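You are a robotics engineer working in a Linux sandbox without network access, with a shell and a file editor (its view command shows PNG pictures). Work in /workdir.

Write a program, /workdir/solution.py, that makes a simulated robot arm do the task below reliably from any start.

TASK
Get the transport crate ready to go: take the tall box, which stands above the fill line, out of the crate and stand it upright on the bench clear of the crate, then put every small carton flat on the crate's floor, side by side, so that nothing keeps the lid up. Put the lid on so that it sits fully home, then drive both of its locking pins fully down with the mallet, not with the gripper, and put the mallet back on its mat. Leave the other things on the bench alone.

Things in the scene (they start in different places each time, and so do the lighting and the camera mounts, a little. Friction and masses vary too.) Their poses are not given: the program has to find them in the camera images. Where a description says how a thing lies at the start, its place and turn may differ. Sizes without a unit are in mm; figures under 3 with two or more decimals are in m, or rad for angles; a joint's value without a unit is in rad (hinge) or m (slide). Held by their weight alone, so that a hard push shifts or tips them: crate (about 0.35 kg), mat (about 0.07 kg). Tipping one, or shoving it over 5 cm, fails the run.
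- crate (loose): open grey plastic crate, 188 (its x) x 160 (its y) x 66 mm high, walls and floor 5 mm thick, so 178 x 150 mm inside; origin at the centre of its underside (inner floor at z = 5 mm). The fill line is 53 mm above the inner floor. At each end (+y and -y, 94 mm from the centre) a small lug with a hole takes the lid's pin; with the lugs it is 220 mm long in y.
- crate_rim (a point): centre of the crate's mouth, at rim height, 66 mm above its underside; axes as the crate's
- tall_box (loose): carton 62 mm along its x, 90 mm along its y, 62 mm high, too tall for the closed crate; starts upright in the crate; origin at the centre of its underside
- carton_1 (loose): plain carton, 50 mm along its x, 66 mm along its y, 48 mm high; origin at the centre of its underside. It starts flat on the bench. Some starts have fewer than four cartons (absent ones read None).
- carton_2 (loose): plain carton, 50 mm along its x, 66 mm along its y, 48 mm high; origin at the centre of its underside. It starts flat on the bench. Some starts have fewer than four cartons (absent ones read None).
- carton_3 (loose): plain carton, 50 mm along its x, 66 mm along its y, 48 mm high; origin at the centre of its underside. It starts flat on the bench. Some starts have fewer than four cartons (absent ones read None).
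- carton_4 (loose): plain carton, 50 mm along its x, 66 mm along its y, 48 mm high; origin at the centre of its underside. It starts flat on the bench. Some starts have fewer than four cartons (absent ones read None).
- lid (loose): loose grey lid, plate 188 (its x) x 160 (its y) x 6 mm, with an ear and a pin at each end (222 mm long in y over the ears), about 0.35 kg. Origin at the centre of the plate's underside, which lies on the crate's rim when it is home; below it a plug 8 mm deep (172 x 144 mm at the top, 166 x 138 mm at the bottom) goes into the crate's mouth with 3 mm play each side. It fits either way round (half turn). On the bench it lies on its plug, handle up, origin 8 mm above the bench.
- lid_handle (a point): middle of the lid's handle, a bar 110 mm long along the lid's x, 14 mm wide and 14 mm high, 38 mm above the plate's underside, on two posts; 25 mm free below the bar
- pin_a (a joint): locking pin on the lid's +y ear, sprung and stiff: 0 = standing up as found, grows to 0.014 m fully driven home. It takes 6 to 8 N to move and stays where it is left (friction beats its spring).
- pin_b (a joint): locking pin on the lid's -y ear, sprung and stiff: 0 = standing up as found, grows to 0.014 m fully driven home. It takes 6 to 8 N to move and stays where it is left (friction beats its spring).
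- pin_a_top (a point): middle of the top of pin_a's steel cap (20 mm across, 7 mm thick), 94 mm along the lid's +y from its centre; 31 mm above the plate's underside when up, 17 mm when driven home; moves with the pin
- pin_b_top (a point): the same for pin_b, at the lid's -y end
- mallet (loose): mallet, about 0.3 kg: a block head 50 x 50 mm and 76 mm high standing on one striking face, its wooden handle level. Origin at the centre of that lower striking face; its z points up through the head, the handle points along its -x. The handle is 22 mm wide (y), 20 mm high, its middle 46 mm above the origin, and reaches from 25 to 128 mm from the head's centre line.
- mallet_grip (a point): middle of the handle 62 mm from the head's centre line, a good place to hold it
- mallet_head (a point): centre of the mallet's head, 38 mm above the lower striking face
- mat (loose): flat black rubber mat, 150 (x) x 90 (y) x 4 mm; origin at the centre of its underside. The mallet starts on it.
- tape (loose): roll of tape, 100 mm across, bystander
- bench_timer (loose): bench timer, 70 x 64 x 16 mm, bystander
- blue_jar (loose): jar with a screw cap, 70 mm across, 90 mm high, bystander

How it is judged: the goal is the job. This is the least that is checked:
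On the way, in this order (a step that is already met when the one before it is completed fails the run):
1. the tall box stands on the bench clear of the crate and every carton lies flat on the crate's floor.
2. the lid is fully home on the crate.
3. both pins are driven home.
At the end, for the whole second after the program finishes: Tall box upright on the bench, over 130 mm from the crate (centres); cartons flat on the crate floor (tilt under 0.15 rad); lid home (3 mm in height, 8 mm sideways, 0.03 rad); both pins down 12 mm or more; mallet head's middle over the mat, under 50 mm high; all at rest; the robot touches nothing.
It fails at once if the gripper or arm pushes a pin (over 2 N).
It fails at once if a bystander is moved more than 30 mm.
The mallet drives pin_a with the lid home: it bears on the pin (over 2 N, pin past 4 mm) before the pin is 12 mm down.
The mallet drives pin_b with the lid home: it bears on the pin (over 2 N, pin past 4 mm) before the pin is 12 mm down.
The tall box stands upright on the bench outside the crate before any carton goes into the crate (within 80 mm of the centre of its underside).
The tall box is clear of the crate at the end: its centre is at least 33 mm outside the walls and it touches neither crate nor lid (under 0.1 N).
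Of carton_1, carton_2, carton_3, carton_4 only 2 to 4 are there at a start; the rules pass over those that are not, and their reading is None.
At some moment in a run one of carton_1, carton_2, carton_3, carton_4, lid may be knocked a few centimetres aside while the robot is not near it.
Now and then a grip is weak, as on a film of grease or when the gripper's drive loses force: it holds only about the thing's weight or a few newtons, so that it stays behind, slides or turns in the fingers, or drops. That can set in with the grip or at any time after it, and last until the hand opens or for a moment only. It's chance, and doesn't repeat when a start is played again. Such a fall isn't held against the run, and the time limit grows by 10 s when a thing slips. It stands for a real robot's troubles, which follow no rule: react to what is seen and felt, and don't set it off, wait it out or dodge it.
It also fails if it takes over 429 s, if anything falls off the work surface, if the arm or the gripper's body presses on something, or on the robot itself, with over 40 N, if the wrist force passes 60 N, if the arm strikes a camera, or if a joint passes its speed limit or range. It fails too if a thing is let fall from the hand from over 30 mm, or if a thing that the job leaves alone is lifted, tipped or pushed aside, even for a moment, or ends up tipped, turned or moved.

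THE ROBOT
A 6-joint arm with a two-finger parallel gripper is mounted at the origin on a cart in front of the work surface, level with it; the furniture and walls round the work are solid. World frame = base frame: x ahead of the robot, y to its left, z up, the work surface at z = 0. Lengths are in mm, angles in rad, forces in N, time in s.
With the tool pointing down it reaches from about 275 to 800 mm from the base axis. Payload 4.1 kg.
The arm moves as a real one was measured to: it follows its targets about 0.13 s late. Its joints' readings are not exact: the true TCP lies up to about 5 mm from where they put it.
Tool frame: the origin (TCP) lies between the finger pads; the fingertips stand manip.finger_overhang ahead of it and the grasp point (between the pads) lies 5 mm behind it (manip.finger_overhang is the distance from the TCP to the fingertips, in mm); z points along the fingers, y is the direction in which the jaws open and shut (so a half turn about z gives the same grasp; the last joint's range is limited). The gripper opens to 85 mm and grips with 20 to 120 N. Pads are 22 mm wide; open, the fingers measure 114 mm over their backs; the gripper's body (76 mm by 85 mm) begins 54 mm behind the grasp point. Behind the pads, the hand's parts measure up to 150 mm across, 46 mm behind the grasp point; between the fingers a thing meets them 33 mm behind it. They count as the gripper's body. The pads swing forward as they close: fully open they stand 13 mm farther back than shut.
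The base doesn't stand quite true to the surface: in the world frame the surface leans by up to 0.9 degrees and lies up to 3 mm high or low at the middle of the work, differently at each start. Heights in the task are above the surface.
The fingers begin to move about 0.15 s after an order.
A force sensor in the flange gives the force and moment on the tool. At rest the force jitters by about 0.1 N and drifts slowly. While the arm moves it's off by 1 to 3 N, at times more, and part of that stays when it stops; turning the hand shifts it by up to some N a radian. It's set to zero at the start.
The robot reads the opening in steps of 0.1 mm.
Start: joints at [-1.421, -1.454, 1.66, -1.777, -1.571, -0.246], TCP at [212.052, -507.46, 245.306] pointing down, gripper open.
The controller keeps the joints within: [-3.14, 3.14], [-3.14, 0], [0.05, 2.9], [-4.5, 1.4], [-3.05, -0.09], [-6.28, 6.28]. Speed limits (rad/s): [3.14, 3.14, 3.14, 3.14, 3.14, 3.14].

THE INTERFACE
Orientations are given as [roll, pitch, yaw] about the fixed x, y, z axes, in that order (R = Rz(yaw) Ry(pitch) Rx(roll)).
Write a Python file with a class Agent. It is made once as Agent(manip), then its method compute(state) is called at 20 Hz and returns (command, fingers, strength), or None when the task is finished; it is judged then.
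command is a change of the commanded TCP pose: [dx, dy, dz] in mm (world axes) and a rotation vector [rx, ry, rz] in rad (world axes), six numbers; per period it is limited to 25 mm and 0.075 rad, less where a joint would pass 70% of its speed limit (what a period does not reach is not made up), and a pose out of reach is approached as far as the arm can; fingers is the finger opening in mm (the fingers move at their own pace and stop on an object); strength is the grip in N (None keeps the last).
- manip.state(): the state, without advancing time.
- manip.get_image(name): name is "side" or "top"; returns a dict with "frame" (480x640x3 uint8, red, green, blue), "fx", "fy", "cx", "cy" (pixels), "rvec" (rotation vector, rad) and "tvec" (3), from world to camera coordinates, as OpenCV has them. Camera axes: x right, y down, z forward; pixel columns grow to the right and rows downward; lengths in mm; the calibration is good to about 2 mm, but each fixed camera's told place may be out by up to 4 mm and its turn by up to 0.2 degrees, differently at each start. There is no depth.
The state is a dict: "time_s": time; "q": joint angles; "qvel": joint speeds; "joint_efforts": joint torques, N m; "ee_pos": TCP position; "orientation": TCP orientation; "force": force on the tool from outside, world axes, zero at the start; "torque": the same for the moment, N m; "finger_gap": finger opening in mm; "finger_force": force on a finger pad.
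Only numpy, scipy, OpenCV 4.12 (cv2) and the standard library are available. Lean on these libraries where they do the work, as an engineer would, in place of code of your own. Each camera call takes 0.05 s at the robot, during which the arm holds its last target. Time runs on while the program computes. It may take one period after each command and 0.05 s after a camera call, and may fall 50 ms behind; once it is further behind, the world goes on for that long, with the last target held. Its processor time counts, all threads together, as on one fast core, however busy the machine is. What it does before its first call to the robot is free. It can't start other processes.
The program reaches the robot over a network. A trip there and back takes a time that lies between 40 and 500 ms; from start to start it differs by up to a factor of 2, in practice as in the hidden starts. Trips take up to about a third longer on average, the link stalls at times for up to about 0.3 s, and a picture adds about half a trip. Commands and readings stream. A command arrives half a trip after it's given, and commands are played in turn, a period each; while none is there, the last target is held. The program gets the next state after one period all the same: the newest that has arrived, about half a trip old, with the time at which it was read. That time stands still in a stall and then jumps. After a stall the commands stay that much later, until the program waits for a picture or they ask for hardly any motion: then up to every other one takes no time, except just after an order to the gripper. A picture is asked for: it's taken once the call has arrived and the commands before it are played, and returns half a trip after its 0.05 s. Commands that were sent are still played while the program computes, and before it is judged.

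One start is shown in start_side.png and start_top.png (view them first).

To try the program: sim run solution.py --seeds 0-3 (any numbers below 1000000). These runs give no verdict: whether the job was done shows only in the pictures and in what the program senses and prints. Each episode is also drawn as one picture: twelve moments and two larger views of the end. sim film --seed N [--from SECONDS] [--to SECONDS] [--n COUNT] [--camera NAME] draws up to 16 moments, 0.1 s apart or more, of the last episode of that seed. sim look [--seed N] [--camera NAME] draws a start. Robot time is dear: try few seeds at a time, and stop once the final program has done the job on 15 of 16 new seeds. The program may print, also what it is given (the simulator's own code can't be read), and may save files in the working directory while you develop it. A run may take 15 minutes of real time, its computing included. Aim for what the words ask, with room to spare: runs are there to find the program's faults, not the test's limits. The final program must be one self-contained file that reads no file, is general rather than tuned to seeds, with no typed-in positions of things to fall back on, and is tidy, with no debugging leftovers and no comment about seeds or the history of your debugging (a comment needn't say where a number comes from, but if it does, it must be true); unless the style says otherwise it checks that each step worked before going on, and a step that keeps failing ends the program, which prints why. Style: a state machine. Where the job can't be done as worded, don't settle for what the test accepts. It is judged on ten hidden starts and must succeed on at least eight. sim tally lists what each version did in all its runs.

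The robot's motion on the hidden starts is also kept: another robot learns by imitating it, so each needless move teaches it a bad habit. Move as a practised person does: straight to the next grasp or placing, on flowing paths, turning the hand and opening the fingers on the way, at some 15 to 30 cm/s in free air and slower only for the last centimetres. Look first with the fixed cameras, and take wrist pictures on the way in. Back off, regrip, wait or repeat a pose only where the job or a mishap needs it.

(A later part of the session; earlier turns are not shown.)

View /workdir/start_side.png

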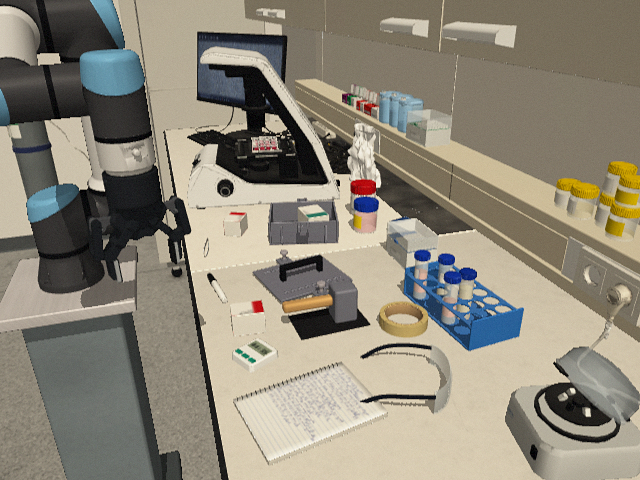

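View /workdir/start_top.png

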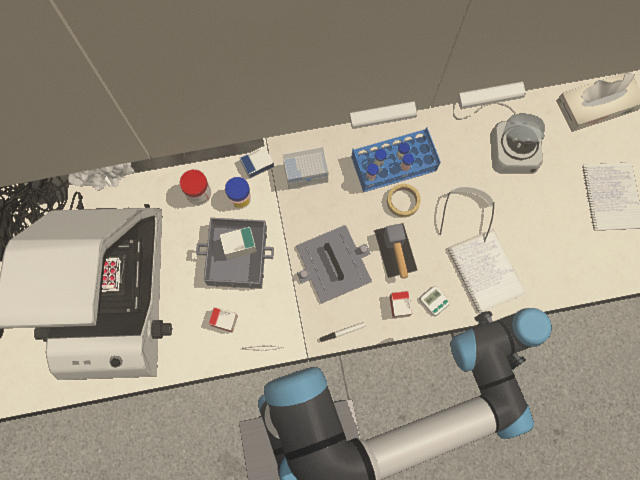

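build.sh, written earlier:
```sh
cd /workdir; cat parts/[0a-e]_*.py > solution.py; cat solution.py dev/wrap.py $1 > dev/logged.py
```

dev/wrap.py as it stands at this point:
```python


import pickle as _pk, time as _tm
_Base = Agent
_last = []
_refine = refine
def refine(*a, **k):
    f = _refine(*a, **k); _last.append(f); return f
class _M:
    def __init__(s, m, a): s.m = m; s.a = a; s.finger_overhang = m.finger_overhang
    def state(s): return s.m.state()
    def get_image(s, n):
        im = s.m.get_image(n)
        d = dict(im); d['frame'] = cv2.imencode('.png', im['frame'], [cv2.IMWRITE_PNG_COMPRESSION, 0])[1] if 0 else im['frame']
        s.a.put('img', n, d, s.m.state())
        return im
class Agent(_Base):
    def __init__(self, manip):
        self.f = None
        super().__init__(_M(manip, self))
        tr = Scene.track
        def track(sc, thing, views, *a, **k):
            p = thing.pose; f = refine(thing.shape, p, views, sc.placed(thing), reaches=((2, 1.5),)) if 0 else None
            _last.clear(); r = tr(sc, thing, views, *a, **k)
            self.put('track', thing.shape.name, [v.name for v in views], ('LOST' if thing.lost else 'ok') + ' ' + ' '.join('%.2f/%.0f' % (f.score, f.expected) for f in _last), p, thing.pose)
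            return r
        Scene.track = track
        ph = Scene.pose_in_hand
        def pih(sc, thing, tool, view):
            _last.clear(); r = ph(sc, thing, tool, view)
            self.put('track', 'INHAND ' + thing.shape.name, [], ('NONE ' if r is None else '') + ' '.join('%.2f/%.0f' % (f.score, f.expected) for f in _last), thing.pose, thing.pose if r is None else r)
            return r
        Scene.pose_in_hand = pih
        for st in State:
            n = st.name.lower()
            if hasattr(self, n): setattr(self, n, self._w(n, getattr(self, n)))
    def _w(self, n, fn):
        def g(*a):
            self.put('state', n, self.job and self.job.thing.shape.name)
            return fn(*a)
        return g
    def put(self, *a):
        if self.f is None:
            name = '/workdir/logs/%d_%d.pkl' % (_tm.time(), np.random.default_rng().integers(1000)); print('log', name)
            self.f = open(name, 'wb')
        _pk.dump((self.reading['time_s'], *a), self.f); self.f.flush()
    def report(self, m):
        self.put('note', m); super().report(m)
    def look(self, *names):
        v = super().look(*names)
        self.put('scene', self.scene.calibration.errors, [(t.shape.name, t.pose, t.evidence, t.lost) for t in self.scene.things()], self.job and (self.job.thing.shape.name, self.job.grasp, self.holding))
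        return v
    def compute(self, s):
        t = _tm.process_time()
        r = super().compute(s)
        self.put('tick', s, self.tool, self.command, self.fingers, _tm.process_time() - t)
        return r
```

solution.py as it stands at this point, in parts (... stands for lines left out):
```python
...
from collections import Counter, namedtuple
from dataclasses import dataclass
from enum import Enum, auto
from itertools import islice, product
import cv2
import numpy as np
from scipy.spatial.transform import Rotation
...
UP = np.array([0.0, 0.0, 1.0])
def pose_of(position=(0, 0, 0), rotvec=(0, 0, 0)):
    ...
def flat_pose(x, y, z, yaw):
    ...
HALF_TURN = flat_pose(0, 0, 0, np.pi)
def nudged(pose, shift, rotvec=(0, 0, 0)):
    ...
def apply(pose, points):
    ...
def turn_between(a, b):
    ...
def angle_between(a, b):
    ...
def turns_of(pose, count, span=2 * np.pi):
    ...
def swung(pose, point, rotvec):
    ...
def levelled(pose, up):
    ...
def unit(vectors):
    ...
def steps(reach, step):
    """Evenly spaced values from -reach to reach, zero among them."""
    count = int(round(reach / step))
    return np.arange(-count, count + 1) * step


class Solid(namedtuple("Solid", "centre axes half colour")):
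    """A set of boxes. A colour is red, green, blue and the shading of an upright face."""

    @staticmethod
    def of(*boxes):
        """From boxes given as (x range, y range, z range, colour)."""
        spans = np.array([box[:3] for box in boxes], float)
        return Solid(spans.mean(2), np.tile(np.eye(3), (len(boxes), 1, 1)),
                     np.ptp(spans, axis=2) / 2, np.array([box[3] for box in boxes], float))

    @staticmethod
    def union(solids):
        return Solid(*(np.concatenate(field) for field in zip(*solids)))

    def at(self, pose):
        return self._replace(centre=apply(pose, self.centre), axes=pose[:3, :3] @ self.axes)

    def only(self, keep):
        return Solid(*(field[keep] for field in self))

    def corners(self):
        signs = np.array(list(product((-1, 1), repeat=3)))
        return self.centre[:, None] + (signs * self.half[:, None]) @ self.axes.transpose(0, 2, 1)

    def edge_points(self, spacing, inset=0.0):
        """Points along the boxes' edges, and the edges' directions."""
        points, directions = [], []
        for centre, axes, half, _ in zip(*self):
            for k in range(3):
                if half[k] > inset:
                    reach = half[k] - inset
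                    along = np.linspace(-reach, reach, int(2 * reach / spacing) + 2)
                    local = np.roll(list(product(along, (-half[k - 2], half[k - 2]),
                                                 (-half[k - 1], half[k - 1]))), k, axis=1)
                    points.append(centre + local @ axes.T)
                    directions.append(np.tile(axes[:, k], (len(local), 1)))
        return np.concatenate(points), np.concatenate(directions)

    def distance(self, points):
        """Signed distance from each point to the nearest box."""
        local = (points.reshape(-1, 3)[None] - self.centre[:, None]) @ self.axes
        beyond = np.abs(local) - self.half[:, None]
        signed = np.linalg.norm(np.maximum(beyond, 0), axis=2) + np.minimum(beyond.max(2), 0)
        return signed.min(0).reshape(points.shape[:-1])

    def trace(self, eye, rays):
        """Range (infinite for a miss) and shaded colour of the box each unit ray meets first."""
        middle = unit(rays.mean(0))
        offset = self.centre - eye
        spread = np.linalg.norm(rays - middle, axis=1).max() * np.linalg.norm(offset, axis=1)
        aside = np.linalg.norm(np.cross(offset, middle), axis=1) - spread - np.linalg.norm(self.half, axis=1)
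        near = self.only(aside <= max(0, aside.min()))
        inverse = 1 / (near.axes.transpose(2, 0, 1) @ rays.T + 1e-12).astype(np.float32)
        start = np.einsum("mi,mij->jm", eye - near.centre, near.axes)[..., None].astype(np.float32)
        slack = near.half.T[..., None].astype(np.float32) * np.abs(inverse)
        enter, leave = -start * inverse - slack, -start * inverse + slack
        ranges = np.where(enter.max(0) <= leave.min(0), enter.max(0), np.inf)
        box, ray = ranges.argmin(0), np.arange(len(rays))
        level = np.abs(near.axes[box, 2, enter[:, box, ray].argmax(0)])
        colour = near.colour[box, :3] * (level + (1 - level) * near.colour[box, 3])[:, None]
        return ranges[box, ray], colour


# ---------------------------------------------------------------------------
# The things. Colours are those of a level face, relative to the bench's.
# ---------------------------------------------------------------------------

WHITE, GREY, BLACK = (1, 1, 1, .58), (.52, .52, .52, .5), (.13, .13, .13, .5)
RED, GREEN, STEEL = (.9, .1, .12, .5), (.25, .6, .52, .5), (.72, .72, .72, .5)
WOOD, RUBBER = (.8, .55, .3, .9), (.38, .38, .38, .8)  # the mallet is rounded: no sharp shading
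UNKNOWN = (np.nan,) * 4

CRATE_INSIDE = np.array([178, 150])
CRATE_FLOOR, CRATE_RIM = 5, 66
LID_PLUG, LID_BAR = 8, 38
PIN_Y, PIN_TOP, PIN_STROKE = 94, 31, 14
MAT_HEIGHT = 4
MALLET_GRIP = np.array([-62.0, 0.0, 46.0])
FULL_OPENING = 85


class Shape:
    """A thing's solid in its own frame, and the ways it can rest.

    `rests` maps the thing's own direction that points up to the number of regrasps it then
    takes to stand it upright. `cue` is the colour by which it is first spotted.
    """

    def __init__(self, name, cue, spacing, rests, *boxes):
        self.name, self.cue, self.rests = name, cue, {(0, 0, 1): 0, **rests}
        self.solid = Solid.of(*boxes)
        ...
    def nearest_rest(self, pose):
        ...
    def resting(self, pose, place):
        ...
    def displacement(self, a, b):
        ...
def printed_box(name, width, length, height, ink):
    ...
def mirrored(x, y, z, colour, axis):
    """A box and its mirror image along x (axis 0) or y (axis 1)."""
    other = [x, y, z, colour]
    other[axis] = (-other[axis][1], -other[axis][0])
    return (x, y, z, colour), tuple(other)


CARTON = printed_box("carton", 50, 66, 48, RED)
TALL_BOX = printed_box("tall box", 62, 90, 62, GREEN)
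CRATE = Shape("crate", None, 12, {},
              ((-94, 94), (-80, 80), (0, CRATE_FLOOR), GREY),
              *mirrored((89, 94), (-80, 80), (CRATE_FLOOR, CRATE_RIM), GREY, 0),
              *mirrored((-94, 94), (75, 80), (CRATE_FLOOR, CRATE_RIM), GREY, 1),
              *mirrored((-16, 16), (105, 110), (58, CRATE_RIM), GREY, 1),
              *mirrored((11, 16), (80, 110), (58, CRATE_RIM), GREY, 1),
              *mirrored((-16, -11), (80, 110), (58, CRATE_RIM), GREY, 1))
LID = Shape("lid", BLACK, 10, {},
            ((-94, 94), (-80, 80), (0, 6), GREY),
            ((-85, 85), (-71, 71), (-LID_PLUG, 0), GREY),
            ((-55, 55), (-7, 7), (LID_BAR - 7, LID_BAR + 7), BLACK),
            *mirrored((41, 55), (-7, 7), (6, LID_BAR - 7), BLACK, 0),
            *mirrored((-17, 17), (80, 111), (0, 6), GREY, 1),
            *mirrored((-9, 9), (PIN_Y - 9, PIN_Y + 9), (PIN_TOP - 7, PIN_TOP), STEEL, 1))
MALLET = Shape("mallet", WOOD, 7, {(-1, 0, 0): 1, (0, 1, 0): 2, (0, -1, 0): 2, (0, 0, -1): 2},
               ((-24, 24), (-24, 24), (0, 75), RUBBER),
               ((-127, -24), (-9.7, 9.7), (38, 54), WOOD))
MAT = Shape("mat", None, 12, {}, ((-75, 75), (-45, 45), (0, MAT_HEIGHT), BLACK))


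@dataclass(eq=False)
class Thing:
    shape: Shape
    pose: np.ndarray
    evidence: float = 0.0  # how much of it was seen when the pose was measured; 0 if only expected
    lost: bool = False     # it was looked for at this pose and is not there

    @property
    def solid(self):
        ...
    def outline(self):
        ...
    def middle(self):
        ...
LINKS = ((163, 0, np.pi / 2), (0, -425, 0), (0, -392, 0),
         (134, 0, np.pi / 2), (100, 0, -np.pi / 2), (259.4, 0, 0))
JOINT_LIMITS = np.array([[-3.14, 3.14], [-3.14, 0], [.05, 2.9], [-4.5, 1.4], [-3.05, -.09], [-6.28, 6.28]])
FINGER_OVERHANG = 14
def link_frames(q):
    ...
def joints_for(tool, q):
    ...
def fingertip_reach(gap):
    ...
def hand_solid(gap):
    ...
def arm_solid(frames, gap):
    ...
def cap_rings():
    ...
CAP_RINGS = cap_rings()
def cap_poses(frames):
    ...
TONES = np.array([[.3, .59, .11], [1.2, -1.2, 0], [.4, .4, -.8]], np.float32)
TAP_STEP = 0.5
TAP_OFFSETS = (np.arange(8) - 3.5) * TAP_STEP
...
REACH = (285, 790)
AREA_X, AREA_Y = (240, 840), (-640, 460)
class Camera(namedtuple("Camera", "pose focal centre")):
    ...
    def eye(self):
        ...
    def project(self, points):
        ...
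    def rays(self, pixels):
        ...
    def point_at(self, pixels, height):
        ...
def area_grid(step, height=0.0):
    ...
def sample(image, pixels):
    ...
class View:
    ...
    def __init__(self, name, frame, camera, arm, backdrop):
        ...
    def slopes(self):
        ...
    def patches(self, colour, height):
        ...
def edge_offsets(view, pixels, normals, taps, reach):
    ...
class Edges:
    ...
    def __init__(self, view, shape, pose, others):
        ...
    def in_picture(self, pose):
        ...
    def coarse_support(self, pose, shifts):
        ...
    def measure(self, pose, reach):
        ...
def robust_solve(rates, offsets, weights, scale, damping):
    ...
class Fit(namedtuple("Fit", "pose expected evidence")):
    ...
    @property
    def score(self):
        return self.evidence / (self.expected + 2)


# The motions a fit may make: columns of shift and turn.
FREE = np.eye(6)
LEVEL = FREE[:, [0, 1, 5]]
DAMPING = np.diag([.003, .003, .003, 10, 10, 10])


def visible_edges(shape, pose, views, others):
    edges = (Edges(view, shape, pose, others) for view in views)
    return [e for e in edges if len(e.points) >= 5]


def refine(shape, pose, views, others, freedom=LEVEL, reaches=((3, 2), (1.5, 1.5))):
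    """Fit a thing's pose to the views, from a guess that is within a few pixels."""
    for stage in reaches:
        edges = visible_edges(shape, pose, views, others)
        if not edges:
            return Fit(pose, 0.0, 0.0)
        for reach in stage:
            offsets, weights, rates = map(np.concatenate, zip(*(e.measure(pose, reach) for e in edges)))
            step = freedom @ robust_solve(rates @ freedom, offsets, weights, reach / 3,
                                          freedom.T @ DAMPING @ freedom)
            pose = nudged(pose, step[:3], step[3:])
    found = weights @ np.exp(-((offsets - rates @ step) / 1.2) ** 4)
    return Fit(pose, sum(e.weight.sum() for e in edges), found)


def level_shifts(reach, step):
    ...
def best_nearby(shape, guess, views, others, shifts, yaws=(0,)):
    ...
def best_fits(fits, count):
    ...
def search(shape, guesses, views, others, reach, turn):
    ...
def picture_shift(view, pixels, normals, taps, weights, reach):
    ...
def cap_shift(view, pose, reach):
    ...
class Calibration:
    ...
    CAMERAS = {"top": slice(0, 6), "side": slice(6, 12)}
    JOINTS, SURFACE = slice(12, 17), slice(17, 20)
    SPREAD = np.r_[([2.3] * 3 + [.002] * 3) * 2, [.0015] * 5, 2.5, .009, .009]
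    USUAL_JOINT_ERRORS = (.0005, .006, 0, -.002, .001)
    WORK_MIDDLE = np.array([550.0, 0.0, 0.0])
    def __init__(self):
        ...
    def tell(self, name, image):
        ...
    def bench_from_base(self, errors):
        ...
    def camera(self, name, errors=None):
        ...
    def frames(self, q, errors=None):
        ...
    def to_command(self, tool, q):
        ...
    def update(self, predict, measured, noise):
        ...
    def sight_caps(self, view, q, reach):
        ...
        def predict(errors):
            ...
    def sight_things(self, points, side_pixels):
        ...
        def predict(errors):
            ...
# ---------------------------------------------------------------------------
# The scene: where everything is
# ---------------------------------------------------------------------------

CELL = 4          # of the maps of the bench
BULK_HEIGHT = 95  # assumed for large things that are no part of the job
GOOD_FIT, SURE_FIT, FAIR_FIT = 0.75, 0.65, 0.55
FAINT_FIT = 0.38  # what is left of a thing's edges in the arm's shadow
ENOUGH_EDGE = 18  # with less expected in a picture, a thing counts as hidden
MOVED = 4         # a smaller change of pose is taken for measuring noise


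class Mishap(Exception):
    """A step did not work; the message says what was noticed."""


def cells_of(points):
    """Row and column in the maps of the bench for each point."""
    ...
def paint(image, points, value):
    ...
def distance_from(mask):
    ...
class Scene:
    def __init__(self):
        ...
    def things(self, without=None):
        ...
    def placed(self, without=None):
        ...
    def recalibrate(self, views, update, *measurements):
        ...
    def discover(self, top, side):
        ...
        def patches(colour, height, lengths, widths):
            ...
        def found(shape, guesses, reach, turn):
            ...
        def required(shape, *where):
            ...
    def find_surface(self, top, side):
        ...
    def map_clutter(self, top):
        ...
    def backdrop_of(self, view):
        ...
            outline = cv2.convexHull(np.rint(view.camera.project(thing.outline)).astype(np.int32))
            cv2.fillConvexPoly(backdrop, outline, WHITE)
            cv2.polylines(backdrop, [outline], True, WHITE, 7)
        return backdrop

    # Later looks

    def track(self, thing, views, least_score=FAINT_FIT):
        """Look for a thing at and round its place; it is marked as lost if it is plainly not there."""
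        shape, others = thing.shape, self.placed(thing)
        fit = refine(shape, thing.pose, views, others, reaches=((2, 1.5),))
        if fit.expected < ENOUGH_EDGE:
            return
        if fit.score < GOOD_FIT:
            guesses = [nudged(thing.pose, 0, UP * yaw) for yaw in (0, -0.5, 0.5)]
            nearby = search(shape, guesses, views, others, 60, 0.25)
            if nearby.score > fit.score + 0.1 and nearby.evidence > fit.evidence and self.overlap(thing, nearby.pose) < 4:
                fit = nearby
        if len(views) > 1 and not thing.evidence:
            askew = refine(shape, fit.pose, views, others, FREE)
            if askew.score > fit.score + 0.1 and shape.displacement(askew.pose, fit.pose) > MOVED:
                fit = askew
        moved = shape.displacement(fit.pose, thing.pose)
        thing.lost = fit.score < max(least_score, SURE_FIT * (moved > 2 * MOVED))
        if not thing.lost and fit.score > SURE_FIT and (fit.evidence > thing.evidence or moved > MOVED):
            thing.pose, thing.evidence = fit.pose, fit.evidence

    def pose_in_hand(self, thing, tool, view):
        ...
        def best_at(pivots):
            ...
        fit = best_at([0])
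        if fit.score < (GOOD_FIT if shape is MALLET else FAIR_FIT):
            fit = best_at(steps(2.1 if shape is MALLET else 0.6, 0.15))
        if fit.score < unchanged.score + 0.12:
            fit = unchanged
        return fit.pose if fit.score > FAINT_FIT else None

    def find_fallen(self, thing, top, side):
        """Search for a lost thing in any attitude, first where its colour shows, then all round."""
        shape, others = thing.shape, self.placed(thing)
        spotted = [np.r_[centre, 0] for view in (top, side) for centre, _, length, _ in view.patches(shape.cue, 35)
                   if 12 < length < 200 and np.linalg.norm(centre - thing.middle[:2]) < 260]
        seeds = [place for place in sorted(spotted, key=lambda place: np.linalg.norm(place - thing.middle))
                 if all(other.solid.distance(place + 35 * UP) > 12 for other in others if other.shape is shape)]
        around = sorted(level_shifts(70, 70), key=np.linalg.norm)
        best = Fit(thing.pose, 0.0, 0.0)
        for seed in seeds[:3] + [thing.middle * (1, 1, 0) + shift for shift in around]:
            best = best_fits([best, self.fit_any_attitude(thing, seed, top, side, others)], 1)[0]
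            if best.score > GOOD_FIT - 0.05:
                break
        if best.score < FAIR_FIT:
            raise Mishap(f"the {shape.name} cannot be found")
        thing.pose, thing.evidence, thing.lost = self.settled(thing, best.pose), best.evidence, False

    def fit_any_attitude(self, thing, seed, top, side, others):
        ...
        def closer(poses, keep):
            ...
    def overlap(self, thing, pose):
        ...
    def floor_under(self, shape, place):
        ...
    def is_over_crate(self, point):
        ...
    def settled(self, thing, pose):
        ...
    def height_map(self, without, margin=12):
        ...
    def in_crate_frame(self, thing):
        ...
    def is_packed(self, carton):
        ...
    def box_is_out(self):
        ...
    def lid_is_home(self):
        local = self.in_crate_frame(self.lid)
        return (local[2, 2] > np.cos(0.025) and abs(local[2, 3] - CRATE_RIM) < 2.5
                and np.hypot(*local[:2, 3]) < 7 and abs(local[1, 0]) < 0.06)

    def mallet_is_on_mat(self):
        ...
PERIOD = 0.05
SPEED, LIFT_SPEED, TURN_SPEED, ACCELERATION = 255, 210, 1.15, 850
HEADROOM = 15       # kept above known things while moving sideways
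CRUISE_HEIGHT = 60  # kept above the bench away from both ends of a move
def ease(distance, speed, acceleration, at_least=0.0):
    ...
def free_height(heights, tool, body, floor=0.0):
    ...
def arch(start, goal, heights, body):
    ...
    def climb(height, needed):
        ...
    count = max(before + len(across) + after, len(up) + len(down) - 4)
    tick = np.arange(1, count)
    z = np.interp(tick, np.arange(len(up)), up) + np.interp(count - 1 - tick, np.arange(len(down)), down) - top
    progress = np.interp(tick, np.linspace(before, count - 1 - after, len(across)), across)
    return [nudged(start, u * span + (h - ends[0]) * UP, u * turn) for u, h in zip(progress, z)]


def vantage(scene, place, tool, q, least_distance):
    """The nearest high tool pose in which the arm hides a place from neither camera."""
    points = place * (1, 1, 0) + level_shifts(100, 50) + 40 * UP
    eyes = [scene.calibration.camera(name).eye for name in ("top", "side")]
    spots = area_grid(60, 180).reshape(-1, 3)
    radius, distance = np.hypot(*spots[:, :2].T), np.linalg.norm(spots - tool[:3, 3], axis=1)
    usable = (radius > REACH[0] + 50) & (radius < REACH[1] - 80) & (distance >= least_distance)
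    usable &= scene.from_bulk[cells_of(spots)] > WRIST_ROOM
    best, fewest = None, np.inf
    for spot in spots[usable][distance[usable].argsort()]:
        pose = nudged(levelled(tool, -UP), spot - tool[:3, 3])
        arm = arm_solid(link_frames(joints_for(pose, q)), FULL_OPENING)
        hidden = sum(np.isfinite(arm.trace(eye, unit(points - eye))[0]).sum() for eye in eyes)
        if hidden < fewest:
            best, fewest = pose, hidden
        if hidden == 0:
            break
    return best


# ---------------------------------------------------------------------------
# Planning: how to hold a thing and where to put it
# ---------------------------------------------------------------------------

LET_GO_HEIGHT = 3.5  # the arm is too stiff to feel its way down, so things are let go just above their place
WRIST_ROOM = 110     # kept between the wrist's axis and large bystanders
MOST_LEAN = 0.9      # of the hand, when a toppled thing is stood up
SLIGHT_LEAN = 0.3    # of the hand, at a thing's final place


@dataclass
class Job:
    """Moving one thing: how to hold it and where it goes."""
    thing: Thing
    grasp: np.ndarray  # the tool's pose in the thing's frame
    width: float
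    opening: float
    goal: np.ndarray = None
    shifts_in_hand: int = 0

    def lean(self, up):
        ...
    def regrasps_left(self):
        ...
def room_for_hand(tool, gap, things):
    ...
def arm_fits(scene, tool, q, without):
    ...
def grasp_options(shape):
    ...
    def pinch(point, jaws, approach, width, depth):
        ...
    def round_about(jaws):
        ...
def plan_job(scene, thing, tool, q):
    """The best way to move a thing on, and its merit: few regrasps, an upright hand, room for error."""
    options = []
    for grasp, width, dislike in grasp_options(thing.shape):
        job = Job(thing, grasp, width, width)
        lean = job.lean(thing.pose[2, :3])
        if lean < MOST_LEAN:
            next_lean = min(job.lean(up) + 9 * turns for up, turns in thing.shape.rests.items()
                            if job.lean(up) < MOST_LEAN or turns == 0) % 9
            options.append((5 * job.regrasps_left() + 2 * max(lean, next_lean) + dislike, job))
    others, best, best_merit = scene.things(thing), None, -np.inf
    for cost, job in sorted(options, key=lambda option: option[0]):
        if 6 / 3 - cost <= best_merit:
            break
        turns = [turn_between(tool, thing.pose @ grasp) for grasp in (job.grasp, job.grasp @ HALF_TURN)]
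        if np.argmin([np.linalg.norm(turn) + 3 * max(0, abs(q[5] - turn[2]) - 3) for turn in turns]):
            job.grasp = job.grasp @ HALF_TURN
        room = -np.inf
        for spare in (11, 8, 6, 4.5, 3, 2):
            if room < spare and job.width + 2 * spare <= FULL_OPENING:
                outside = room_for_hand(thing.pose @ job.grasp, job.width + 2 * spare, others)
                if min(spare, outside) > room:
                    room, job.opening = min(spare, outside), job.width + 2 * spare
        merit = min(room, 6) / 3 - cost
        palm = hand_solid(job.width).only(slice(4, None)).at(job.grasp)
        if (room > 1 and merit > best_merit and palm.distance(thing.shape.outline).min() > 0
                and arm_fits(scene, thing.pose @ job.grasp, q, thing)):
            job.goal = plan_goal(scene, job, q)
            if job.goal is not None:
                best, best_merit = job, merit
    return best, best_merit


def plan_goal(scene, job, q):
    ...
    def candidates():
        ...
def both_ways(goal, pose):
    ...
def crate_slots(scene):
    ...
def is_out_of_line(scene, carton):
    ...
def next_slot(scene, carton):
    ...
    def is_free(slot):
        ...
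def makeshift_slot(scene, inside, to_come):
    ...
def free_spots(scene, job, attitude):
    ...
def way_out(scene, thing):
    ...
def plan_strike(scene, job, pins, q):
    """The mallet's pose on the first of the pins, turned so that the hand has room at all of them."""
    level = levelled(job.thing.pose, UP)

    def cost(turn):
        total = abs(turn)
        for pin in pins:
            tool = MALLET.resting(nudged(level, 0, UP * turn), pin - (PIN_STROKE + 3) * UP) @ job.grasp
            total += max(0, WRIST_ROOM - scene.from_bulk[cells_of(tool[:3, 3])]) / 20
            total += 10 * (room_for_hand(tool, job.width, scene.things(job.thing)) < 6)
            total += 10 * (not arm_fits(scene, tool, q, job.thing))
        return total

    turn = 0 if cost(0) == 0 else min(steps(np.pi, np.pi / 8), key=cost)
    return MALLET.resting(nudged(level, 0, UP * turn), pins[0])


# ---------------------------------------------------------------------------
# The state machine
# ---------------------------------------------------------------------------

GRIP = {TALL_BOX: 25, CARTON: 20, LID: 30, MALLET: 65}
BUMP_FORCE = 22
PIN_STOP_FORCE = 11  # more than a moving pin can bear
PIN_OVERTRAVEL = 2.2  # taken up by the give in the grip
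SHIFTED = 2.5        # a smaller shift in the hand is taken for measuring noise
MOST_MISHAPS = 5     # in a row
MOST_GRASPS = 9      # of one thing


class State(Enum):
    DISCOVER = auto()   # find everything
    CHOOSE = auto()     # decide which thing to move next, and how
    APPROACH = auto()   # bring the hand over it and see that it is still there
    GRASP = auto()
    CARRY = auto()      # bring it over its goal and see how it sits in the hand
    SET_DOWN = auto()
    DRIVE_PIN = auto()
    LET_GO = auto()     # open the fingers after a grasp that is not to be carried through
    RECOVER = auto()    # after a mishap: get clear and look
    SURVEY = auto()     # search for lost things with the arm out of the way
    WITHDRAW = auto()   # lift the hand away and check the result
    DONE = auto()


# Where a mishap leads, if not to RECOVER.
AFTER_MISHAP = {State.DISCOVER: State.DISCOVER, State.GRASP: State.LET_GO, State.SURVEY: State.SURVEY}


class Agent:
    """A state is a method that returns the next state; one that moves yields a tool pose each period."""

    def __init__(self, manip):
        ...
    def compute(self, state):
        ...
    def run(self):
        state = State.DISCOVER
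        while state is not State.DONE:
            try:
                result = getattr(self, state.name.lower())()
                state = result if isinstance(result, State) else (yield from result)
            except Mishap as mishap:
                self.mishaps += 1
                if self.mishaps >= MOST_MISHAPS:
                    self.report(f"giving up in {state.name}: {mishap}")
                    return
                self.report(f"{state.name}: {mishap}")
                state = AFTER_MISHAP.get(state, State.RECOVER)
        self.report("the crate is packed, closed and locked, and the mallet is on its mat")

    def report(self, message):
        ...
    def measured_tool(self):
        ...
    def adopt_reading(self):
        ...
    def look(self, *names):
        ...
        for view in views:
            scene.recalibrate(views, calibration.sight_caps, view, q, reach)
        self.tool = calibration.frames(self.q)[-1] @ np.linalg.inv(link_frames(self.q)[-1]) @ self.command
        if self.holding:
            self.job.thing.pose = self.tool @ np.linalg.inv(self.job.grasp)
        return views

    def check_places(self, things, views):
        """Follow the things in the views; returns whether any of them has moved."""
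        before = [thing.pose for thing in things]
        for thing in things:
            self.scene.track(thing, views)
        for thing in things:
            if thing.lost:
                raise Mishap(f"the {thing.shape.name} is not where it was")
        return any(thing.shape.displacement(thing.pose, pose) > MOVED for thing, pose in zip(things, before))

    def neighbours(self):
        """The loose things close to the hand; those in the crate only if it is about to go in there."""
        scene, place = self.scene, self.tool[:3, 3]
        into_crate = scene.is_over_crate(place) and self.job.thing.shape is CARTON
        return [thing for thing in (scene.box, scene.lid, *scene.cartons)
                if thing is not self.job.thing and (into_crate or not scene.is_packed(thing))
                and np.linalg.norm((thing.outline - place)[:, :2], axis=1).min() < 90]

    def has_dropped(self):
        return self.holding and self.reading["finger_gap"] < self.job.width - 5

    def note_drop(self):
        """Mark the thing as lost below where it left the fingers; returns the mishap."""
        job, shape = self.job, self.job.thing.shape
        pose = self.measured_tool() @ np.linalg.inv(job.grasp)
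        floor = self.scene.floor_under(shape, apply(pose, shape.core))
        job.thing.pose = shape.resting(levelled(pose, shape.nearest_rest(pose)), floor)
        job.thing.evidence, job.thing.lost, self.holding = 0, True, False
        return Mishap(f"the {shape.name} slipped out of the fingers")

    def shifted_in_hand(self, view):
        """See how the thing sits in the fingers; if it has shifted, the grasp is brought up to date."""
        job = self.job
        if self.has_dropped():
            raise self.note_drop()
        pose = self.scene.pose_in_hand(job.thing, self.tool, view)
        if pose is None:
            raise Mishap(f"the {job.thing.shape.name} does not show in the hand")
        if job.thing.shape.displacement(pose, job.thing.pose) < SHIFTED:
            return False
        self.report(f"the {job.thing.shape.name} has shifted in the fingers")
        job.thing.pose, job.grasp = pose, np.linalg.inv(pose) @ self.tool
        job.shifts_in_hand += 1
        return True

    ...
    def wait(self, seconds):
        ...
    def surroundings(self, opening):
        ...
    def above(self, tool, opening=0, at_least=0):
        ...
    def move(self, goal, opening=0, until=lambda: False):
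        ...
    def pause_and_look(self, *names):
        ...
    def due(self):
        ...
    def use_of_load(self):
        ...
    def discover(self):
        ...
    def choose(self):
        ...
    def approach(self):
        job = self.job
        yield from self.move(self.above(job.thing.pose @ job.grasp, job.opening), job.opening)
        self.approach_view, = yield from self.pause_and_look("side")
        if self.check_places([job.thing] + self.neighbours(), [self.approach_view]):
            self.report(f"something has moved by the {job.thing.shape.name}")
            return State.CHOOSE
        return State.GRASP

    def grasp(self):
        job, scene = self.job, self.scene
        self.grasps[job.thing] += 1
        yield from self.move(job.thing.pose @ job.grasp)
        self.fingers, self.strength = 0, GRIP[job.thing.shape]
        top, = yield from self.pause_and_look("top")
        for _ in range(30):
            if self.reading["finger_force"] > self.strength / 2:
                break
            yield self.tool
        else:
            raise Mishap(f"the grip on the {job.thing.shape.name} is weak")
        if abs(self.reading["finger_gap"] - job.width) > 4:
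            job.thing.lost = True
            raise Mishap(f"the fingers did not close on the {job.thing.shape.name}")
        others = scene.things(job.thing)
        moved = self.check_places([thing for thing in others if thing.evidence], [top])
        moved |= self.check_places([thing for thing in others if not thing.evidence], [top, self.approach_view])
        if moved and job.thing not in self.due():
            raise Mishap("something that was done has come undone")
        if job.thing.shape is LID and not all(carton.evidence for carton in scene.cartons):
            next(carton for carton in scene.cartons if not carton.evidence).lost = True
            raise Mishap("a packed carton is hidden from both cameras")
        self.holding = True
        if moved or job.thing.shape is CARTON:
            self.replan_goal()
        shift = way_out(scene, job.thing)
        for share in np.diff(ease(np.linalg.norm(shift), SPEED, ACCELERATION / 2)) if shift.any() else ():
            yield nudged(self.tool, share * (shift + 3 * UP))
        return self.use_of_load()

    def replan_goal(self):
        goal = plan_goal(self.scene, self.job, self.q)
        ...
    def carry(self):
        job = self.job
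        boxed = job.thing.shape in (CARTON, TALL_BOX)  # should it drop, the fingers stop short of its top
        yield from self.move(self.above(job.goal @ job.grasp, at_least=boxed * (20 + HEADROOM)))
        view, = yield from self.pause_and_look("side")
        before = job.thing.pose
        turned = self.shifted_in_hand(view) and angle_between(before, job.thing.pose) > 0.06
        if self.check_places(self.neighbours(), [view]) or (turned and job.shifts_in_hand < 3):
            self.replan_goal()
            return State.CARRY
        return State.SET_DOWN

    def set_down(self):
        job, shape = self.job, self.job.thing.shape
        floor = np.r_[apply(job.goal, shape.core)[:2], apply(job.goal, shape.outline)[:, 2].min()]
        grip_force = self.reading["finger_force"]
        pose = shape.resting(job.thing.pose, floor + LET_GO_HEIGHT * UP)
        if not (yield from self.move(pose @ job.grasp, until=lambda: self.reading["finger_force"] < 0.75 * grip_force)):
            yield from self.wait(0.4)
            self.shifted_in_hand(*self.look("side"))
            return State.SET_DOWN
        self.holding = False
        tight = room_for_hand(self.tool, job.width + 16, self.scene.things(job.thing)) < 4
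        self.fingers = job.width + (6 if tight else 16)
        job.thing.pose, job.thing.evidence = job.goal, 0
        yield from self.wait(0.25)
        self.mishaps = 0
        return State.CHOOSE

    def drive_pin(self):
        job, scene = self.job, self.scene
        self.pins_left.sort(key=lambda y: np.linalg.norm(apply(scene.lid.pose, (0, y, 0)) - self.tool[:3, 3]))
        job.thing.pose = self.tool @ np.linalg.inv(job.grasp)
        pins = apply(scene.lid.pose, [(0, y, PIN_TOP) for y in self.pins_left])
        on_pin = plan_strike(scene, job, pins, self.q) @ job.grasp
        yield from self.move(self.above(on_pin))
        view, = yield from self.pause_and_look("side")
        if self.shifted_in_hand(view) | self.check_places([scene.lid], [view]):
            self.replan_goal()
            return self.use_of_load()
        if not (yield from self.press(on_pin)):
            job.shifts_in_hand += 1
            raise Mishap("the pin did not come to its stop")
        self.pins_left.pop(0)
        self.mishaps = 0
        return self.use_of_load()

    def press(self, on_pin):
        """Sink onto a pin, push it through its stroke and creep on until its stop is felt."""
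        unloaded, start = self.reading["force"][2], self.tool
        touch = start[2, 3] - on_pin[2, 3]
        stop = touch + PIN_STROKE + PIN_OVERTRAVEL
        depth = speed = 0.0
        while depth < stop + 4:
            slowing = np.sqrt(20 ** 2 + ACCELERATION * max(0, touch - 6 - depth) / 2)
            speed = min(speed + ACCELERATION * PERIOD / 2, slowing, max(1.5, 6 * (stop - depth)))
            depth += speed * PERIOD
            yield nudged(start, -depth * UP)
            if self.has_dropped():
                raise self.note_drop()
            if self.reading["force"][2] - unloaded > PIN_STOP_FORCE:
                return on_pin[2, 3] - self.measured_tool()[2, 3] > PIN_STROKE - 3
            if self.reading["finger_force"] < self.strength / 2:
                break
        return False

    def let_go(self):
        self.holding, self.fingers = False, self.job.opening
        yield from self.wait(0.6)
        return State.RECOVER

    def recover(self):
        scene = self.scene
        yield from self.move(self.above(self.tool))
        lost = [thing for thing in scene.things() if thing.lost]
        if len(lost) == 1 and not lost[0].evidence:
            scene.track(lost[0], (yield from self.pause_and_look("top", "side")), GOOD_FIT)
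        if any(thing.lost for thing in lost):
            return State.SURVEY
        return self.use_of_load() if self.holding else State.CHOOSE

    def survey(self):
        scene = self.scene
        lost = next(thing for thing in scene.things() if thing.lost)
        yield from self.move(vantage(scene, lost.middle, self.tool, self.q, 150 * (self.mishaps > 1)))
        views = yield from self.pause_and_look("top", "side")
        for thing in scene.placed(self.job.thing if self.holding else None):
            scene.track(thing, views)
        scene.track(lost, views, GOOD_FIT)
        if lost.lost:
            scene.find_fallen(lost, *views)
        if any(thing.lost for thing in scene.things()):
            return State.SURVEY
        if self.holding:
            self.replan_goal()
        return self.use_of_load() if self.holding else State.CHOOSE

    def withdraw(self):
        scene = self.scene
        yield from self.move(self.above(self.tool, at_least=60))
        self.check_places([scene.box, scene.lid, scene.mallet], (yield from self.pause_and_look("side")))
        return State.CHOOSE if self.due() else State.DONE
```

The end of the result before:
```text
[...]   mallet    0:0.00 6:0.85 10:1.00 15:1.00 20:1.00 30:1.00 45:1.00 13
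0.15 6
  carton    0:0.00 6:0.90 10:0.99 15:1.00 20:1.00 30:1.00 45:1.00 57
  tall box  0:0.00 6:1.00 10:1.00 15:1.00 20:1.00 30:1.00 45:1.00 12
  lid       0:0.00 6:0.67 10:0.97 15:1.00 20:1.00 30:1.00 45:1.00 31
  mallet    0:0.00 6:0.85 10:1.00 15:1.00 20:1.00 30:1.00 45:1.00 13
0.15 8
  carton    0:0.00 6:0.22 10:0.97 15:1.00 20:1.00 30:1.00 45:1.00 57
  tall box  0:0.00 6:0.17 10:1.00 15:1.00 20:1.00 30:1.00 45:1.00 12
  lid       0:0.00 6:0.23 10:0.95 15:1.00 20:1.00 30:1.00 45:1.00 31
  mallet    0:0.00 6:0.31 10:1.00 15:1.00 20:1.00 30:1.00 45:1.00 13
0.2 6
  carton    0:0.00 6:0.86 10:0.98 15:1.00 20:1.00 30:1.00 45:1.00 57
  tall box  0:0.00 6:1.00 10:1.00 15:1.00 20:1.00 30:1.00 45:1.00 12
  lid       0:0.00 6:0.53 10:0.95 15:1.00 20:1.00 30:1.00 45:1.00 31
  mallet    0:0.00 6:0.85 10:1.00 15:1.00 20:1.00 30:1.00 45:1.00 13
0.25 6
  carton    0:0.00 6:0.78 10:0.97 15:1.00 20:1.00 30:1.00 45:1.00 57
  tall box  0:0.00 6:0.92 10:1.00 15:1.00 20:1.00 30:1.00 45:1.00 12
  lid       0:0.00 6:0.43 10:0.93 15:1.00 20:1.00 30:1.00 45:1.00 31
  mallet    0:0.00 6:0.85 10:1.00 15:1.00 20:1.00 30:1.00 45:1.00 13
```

```bash
cd /workdir; cat > /tmp/ed1.py <<'E'
import re
def sub(f,a,b):
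    s=open(f).read(); assert s.count(a)==1,(f,s.count(a),a); open(f,'w').write(s.replace(a,b))
def between(f,a,b,new):
    s=open(f).read(); i=s.index(a); j=s.index(b,i) if b else len(s); open(f,'w').write(s[:i]+new+s[j:])
A,B,C,D,E=('/workdir/parts/'+n for n in 'a_geometry.py b_vision.py c_scene.py d_plan.py e_agent.py'.split())
E
cat > /tmp/e.py <<'E'
exec(open('/tmp/ed1.py').read())
sub(A,'''    takes to stand it upright. `cue` is the colour by which it is first spotted.
    """

    def __init__(self, name, cue, spacing, rests, *boxes):
        self.name, self.cue, self.rests = name, cue, {(0, 0, 1): 0, **rests}
''','''    takes to stand it upright. `cue` is the colour by which it is first spotted, and
    `crispness` the share of its edges that show as sharply as a box's.
    """

    def __init__(self, name, cue, spacing, rests, *boxes, crispness=1.0):
        self.name, self.cue, self.crispness = name, cue, crispness
        self.rests = {(0, 0, 1): 0, **rests}
''')
sub(A,"((-127, -24), (-9.7, 9.7), (38, 54), WOOD))","((-127, -24), (-9.7, 9.7), (38, 54), WOOD), crispness=0.9)")
sub(A,'''    lost: bool = False     # it was looked for at this pose and is not there
''','''    lost: bool = False     # it was looked for at this pose and is not there
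    doubted: bool = False  # the side camera has already had its say on this resting place
''')
sub(B,"return Fit(pose, sum(e.weight.sum() for e in edges), found)","return Fit(pose, shape.crispness * sum(e.weight.sum() for e in edges), found)")
sub(B,'''LEVEL = FREE[:, [0, 1, 5]]
''','''LEVEL = FREE[:, [0, 1, 5]]
FIXED = FREE[:, []]
''')
between(C,"    def track(self","    def find_fallen",'''    def best_round(self, thing, views):
        """The best level fit within a knock's reach of a thing's place."""
        guesses = [nudged(thing.pose, 0, UP * yaw) for yaw in (0, -0.5, 0.5)]
        return search(thing.shape, guesses, views, self.placed(thing), 60, 0.25)

    def confirm(self, thing, side, tolerance=6):
        """Mark a thing as lost if the side view belies its pose; that view is too poor in depth to give a new one."""
        shape, others = thing.shape, self.placed(thing)
        here = refine(shape, thing.pose, [side], others, FIXED, ((1.5,),))
        if here.expected < ENOUGH_EDGE or thing.doubted:
            return
        if here.score < GOOD_FIT:
            fits = refine(shape, thing.pose, [side], others, reaches=((2, 1.5),)), self.best_round(thing, [side])
            away = [fit for fit in fits if shape.displacement(fit.pose, thing.pose) > tolerance]
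            near = [here] + [fit for fit in fits if shape.displacement(fit.pose, thing.pose) <= tolerance]
            thing.lost = thing.doubted = (
                all(fit.score < FAINT_FIT for fit in near)
                or any(fit.score > here.score + 0.15 and fit.evidence > here.evidence for fit in away))
        thing.evidence = max(thing.evidence, 1)

    def track(self, thing, top, side=None, least_score=FAINT_FIT):
        """Measure a thing's pose at and round its place; it is marked as lost if it is plainly not there."""
        shape, others = thing.shape, self.placed(thing)
        if Edges(top, shape, thing.pose, others).weight.sum() < ENOUGH_EDGE:
            if side and not thing.lost:
                self.confirm(thing, side)
            return
        views = [top, side] if side else [top]
        fit = refine(shape, thing.pose, views, others, reaches=((2, 1.5),))
        if fit.score < GOOD_FIT:
            nearby = self.best_round(thing, views)
            if nearby.score > fit.score + 0.1 and nearby.evidence > fit.evidence and self.overlap(thing, nearby.pose) < 4:
                fit = nearby
        if shape.displacement(fit.pose, thing.pose) > MOVED / 2:
            fit = refine(shape, fit.pose, views, others)
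        if side:
            askew = refine(shape, fit.pose, views, others, FREE)
            if askew.score > fit.score + 0.1 and shape.displacement(askew.pose, fit.pose) > MOVED:
                fit = askew
        moved = shape.displacement(fit.pose, thing.pose)
        thing.lost = fit.score < max(least_score, SURE_FIT * (moved > 2 * MOVED))
        if not thing.lost and fit.score > SURE_FIT and (fit.evidence > thing.evidence or moved > MOVED / 2):
            thing.pose, thing.evidence = fit.pose, fit.evidence

    def pose_in_hand(self, thing, tool, side):
        """The held thing's pose, which may have slid or turned between the pads; None if unclear."""
        shape, others = thing.shape, self.placed(thing)
        along, jaws, down, tcp = tool[:3].T
        pads = tcp - 5 * down
        side_on = abs(along @ unit(tcp - side.camera.eye)) < SIDE_ON
        sideways = steps({MALLET: 48, LID: 18}.get(shape, 0) * side_on, 6)[:, None, None] * along
        shifts = (sideways + np.arange(-3, 28, 1.5)[:, None] * down).reshape(-1, 3)
        slides = np.array([np.r_[direction, 0, 0, 0] for direction in ([down, along] if side_on else [down])]).T
        freedom = np.c_[slides, np.r_[np.cross(jaws, thing.pose[:3, 3] - pads), jaws]]

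        def best_at(pivots):
            guesses = [swung(thing.pose, pads, pivot * jaws) for pivot in pivots]
            rough = best_fits([best_nearby(shape, guess, [side], others, shifts) for guess in guesses], 3)
            return best_fits([refine(shape, fit.pose, [side], others, freedom) for fit in rough], 1)[0]

        unturned = refine(shape, thing.pose, [side], others, slides, ((2, 1.5),))
        fit = best_at([0])
        if fit.score < (GOOD_FIT if shape is MALLET else FAIR_FIT):
            fit = best_at(steps(2.1 if shape is MALLET else 0.6, 0.15))
        if fit.score < unturned.score + 0.12:
            fit = unturned
        return fit.pose if fit.score > FAINT_FIT else None

''')
sub(C,"FAINT_FIT = 0.38  #","FAINT_FIT = 0.35  #")
sub(C,'''MOVED = 4         # a smaller change of pose is taken for measuring noise
''','''MOVED = 4         # a smaller change of pose is taken for measuring noise
SIDE_ON = 0.65    # greatest cosine to the line of sight of a direction in which a shift can be seen
''')
sub(C,"and np.hypot(*local[:2, 3]) < 7 and abs(local[1, 0]) < 0.06)","and np.abs(local[:2, 3]).max() < 4.5 and abs(local[1, 0]) < 0.05)")
between(D,"def vantage(","    eyes =",'''def vantage(scene, places, tool, q, least_distance):
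    """The nearest high tool pose in which the arm hides some places from neither camera."""
    points = np.concatenate([place * (1, 1, 0) + level_shifts(100, 50) + 40 * UP for place in places])
''')
sub(D,"        hidden = sum(np.isfinite(arm.trace(eye, unit(points - eye))[0]).sum() for eye in eyes)","        hidden = sum(np.isfinite(arm.trace(eye, unit(points - eye))[0]).sum() for eye in eyes)")
sub(D,"for spare in (11, 8, 6, 4.5, 3, 2):","for spare in (15, 11, 8, 6, 4.5, 3, 2):")
sub(D,'''            total += max(0, WRIST_ROOM - scene.from_bulk[cells_of(tool[:3, 3])]) / 20
''','''            total += max(0, WRIST_ROOM - scene.from_bulk[cells_of(tool[:3, 3])]) / 20
            total += abs(tool[:3, 0] @ unit(pin - scene.calibration.camera("side").eye)) > SIDE_ON
''')
sub(D,'turned so that the hand has room at all of them."""','turned so that at all of them it shows and has room."""')

sub(E,'''PIN_STOP_FORCE = 11  # more than a moving pin can bear
PIN_OVERTRAVEL = 2.2  # taken up by the give in the grip
SHIFTED = 2.5        # a smaller shift in the hand is taken for measuring noise
MOST_MISHAPS = 5     # in a row
MOST_GRASPS = 9      # of one thing
''','''PIN_TOUCH_FORCE = 3.5
PIN_STOP_FORCE = 11   # more than a moving pin can bear
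PIN_OVERTRAVEL = 2.0  # taken up by the give in the grip
SAG = 2.5             # a smaller one in the hand is taken for measuring noise
MOST_MISHAPS = 6      # in a row
MOST_GRASPS = 9       # of one thing
''')
sub(E,'''    RECOVER = auto()    # after a mishap: get clear and look
    SURVEY = auto()     # search for lost things with the arm out of the way
''','''    SURVEY = auto()     # after a mishap: move the arm out of the way and find things again
''')
sub(E,'''# Where a mishap leads, if not to RECOVER.
AFTER_MISHAP = {State.DISCOVER: State.DISCOVER, State.GRASP: State.LET_GO, State.SURVEY: State.SURVEY}''','''# Where a mishap leads, if not straight to SURVEY.
AFTER_MISHAP = {State.DISCOVER: State.DISCOVER, State.GRASP: State.LET_GO}''')
sub(E,"AFTER_MISHAP.get(state, State.RECOVER)","AFTER_MISHAP.get(state, State.SURVEY)")
between(E,"    def check_places","    def has_dropped",'''    def require_all_found(self):
        for thing in self.scene.things():
            if thing.lost:
                raise Mishap(f"the {thing.shape.name} is not where it was")

    def confirm_places(self, things, side):
        for thing in things:
            self.scene.confirm(thing, side)
        self.require_all_found()

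    def measure_places(self, top, side, always_both=False):
        """Follow all that is not in the hand, the newly placed first; returns whether anything has moved."""
        things = sorted(self.scene.placed(self.job.thing if self.holding else None), key=lambda thing: thing.evidence)
        before = [thing.pose for thing in things]
        for thing in things:
            self.scene.track(thing, top, side if always_both or not thing.evidence else None)
        return any(thing.shape.displacement(thing.pose, pose) > MOVED for thing, pose in zip(things, before))

    def neighbours(self):
        """The loose things close to the hand; those in the crate only if it is about to go in there."""
        scene, place = self.scene, self.tool[:3, 3]
        into_crate = scene.is_over_crate(place) and self.job.thing.shape is not LID
        return [thing for thing in (scene.box, scene.lid, *scene.cartons)
                if thing is not self.job.thing and (into_crate or not scene.is_over_crate(thing.middle))
                and np.linalg.norm((thing.outline - place)[:, :2], axis=1).min() < 90]

''')
between(E,"    def shifted_in_hand","    # Moving",'''    def shifted_in_hand(self, side):
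        """See how the thing sits in the fingers and bring the grasp up to date; returns whether it has shifted."""
        job, thing = self.job, self.job.thing
        if self.has_dropped():
            raise self.note_drop()
        pose = self.scene.pose_in_hand(thing, self.tool, side)
        if pose is None:
            if job.seen_in_survey:
                return False
            raise Mishap(f"the {thing.shape.name} does not show in the hand")
        change = apply(pose, thing.shape.outline) - thing.outline
        shifted = change[:, 2].min() < -SAG or np.abs(change).max() > 2 * SAG
        if shifted:
            self.report(f"the {thing.shape.name} has shifted in the fingers")
            job.shifts_in_hand += 1
        thing.pose = pose if shifted else nudged(thing.pose, change.mean(0) * (1, 1, 0))
        job.grasp = np.linalg.inv(thing.pose) @ self.tool
        return shifted

''')
sub(D,'''    shifts_in_hand: int = 0
''','''    shifts_in_hand: int = 0
    seen_in_survey: bool = False
''')
between(E,"        if self.check_places([job.thing] + self","    def grasp",'''        self.confirm_places([job.thing] + self.neighbours(), self.approach_view)
        return State.GRASP

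''')
between(E,"        others = scene.things(job.thing)\n        moved","        shift = way_out",'''        self.holding = True
        moved = self.measure_places(top, self.approach_view)
        self.require_all_found()
        if job.thing not in self.due():
            raise Mishap("something that was done has come undone")
        if job.thing.shape is LID and not all(carton.evidence for carton in scene.cartons):
            raise Mishap("a packed carton is hidden from both cameras")
        if moved or job.thing.shape is CARTON:
            self.replan_goal()
''')
sub(E,'''        if self.check_places(self.neighbours(), [view]) or (turned and job.shifts_in_hand < 3):
''','''        self.confirm_places(self.neighbours(), view)
        if turned and job.shifts_in_hand < 3:
''')
sub(E,"job.thing.pose, job.thing.evidence = job.goal, 0","job.thing.pose, job.thing.evidence, job.thing.doubted = job.goal, 0, False")
sub(E,'''        if self.shifted_in_hand(view) | self.check_places([scene.lid], [view]):
''','''        scene.confirm(scene.lid, view, tolerance=12)
        self.require_all_found()
        if self.shifted_in_hand(view):
''')
between(E,"    def press(",None,'''    def press(self, on_pin):
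        """Sink onto a pin, push it through its stroke and creep on until its stop is felt."""
        unloaded, start = self.reading["force"][2], self.tool
        touch = expected = start[2, 3] - on_pin[2, 3]
        depth, speed, touching = 0.0, 0.0, False
        while (to_stop := touch + PIN_STROKE + PIN_OVERTRAVEL - depth) > -4:
            slowing = np.sqrt(20 ** 2 + ACCELERATION * max(0, expected - 6 - depth) / 2)
            speed = min(speed + ACCELERATION * PERIOD / 2, slowing, max(1.5, 6 * to_stop))
            depth += speed * PERIOD
            yield nudged(start, -depth * UP)
            if self.has_dropped():
                raise self.note_drop()
            load, reached = self.reading["force"][2] - unloaded, start[2, 3] - self.measured_tool()[2, 3]
            if load > PIN_STOP_FORCE:
                return reached - min(touch, expected) > PIN_STROKE - 3
            if self.reading["finger_force"] < self.strength / 2:
                break
            if load < PIN_TOUCH_FORCE / 2:
                touch, touching = expected, False
            elif load > PIN_TOUCH_FORCE and not touching and reached < expected + PIN_STROKE / 2:
                touch, touching = reached - 1, True
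        return False

    def let_go(self):
        self.holding, self.fingers = False, self.job.opening
        yield from self.wait(0.6)
        return State.SURVEY

    def survey(self):
        scene = self.scene
        lost = next((thing for thing in scene.things() if thing.lost), None)
        wanted = [lost] if lost else [scene.crate] + [self.job.thing] * (not self.holding)
        aside = vantage(scene, [thing.middle for thing in wanted], self.tool, self.q, 150 * (self.mishaps > 1))
        yield from self.move(self.above(aside))
        top, side = yield from self.pause_and_look("top", "side")
        if self.holding:
            self.shifted_in_hand(side)
            self.job.seen_in_survey = True
        self.measure_places(top, side, always_both=True)
        if lost:
            scene.track(lost, top, side, GOOD_FIT)
            if lost.lost:
                scene.find_fallen(lost, top, side)
        if any(thing.lost for thing in scene.things()):
            return State.SURVEY
        if not self.holding:
            return State.CHOOSE
        self.replan_goal()
        return self.use_of_load()

    def withdraw(self):
        scene = self.scene
        yield from self.move(self.above(self.tool, at_least=60))
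        top, side = yield from self.pause_and_look("top", "side")
        self.measure_places(top, side)
        self.require_all_found()
        return State.CHOOSE if self.due() else State.DONE
''')
sub('/workdir/dev/wrap.py','''        def track(sc, thing, views, *a, **k):
            p = thing.pose; f = refine(thing.shape, p, views, sc.placed(thing), reaches=((2, 1.5),)) if 0 else None
            _last.clear(); r = tr(sc, thing, views, *a, **k)
            self.put('track', thing.shape.name, [v.name for v in views], ''','''        cf = Scene.confirm
        def confirm(sc, thing, side, *a, **k):
            _last.clear(); cf(sc, thing, side, *a, **k)
            self.put('track', 'CONFIRM ' + thing.shape.name, [], ('LOST' if thing.lost else 'ok') + ' ' + ' '.join('%.2f/%.0f' % (f.score, f.expected) for f in _last), thing.pose, thing.pose)
        Scene.confirm = confirm
        def track(sc, thing, top, side=None, *a, **k):
            p = thing.pose; views = [top, side] if side else [top]
            _last.clear(); r = tr(sc, thing, top, side, *a, **k)
            self.put('track', thing.shape.name, [v.name for v in views], ''')
E
python /tmp/e.py && sh build.sh && python -m pyflakes solution.py 2>&1 | head; sed -n '/def grasp(self/,/def press/p' parts/e_agent.py
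```

```text
solution.py:1744:9: local variable 'scene' is assigned to but never used
    def grasp(self):
        job, scene = self.job, self.scene
        self.grasps[job.thing] += 1
        yield from self.move(job.thing.pose @ job.grasp)
        self.fingers, self.strength = 0, GRIP[job.thing.shape]
        top, = yield from self.pause_and_look("top")
        for _ in range(30):
            if self.reading["finger_force"] > self.strength / 2:
                break
            yield self.tool
        else:
            raise Mishap(f"the grip on the {job.thing.shape.name} is weak")
        if abs(self.reading["finger_gap"] - job.width) > 4:
            job.thing.lost = True
            raise Mishap(f"the fingers did not close on the {job.thing.shape.name}")
        self.holding = True
        moved = self.measure_places(top, self.approach_view)
        self.require_all_found()
        if job.thing not in self.due():
            raise Mishap("something that was done has come undone")
        if job.thing.shape is LID and not all(carton.evidence for carton in scene.cartons):
            raise Mishap("a packed carton is hidden from both cameras")
        if moved or job.thing.shape is CARTON:
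            self.replan_goal()
        shift = way_out(scene, job.thing)
        for share in np.diff(ease(np.linalg.norm(shift), SPEED, ACCELERATION / 2)) if shift.any() else ():
            yield nudged(self.tool, share * (shift + 3 * UP))
        return self.use_of_load()

    def replan_goal(self):
        goal = plan_goal(self.scene, self.job, self.q)
        self.job.goal = self.job.goal if goal is None else goal

    def carry(self):
        job = self.job
        boxed = job.thing.shape in (CARTON, TALL_BOX)  # should it drop, the fingers stop short of its top
        yield from self.move(self.above(job.goal @ job.grasp, at_least=boxed * (20 + HEADROOM)))
        view, = yield from self.pause_and_look("side")
        before = job.thing.pose
        turned = self.shifted_in_hand(view) and angle_between(before, job.thing.pose) > 0.06
        self.confirm_places(self.neighbours(), view)
        if turned and job.shifts_in_hand < 3:
            self.replan_goal()
            return State.CARRY
        return State.SET_DOWN

    def set_down(self):
        job, shape = self.job, self.job.thing.shape
        floor = np.r_[apply(job.goal, shape.core)[:2], apply(job.goal, shape.outline)[:, 2].min()]
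        grip_force = self.reading["finger_force"]
        pose = shape.resting(job.thing.pose, floor + LET_GO_HEIGHT * UP)
        if not (yield from self.move(pose @ job.grasp, until=lambda: self.reading["finger_force"] < 0.75 * grip_force)):
            yield from self.wait(0.4)
            self.shifted_in_hand(*self.look("side"))
            return State.SET_DOWN
        self.holding = False
        tight = room_for_hand(self.tool, job.width + 16, self.scene.things(job.thing)) < 4
        self.fingers = job.width + (6 if tight else 16)
        job.thing.pose, job.thing.evidence, job.thing.doubted = job.goal, 0, False
        yield from self.wait(0.25)
        self.mishaps = 0
        return State.CHOOSE

    def drive_pin(self):
        job, scene = self.job, self.scene
        self.pins_left.sort(key=lambda y: np.linalg.norm(apply(scene.lid.pose, (0, y, 0)) - self.tool[:3, 3]))
        job.thing.pose = self.tool @ np.linalg.inv(job.grasp)
        pins = apply(scene.lid.pose, [(0, y, PIN_TOP) for y in self.pins_left])
        on_pin = plan_strike(scene, job, pins, self.q) @ job.grasp
        yield from self.move(self.above(on_pin))
        view, = yield from self.pause_and_look("side")
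        scene.confirm(scene.lid, view, tolerance=12)
        self.require_all_found()
        if self.shifted_in_hand(view):
            self.replan_goal()
            return self.use_of_load()
        if not (yield from self.press(on_pin)):
            job.shifts_in_hand += 1
            raise Mishap("the pin did not come to its stop")
        self.pins_left.pop(0)
        self.mishaps = 0
        return self.use_of_load()

    def press(self, on_pin):
```

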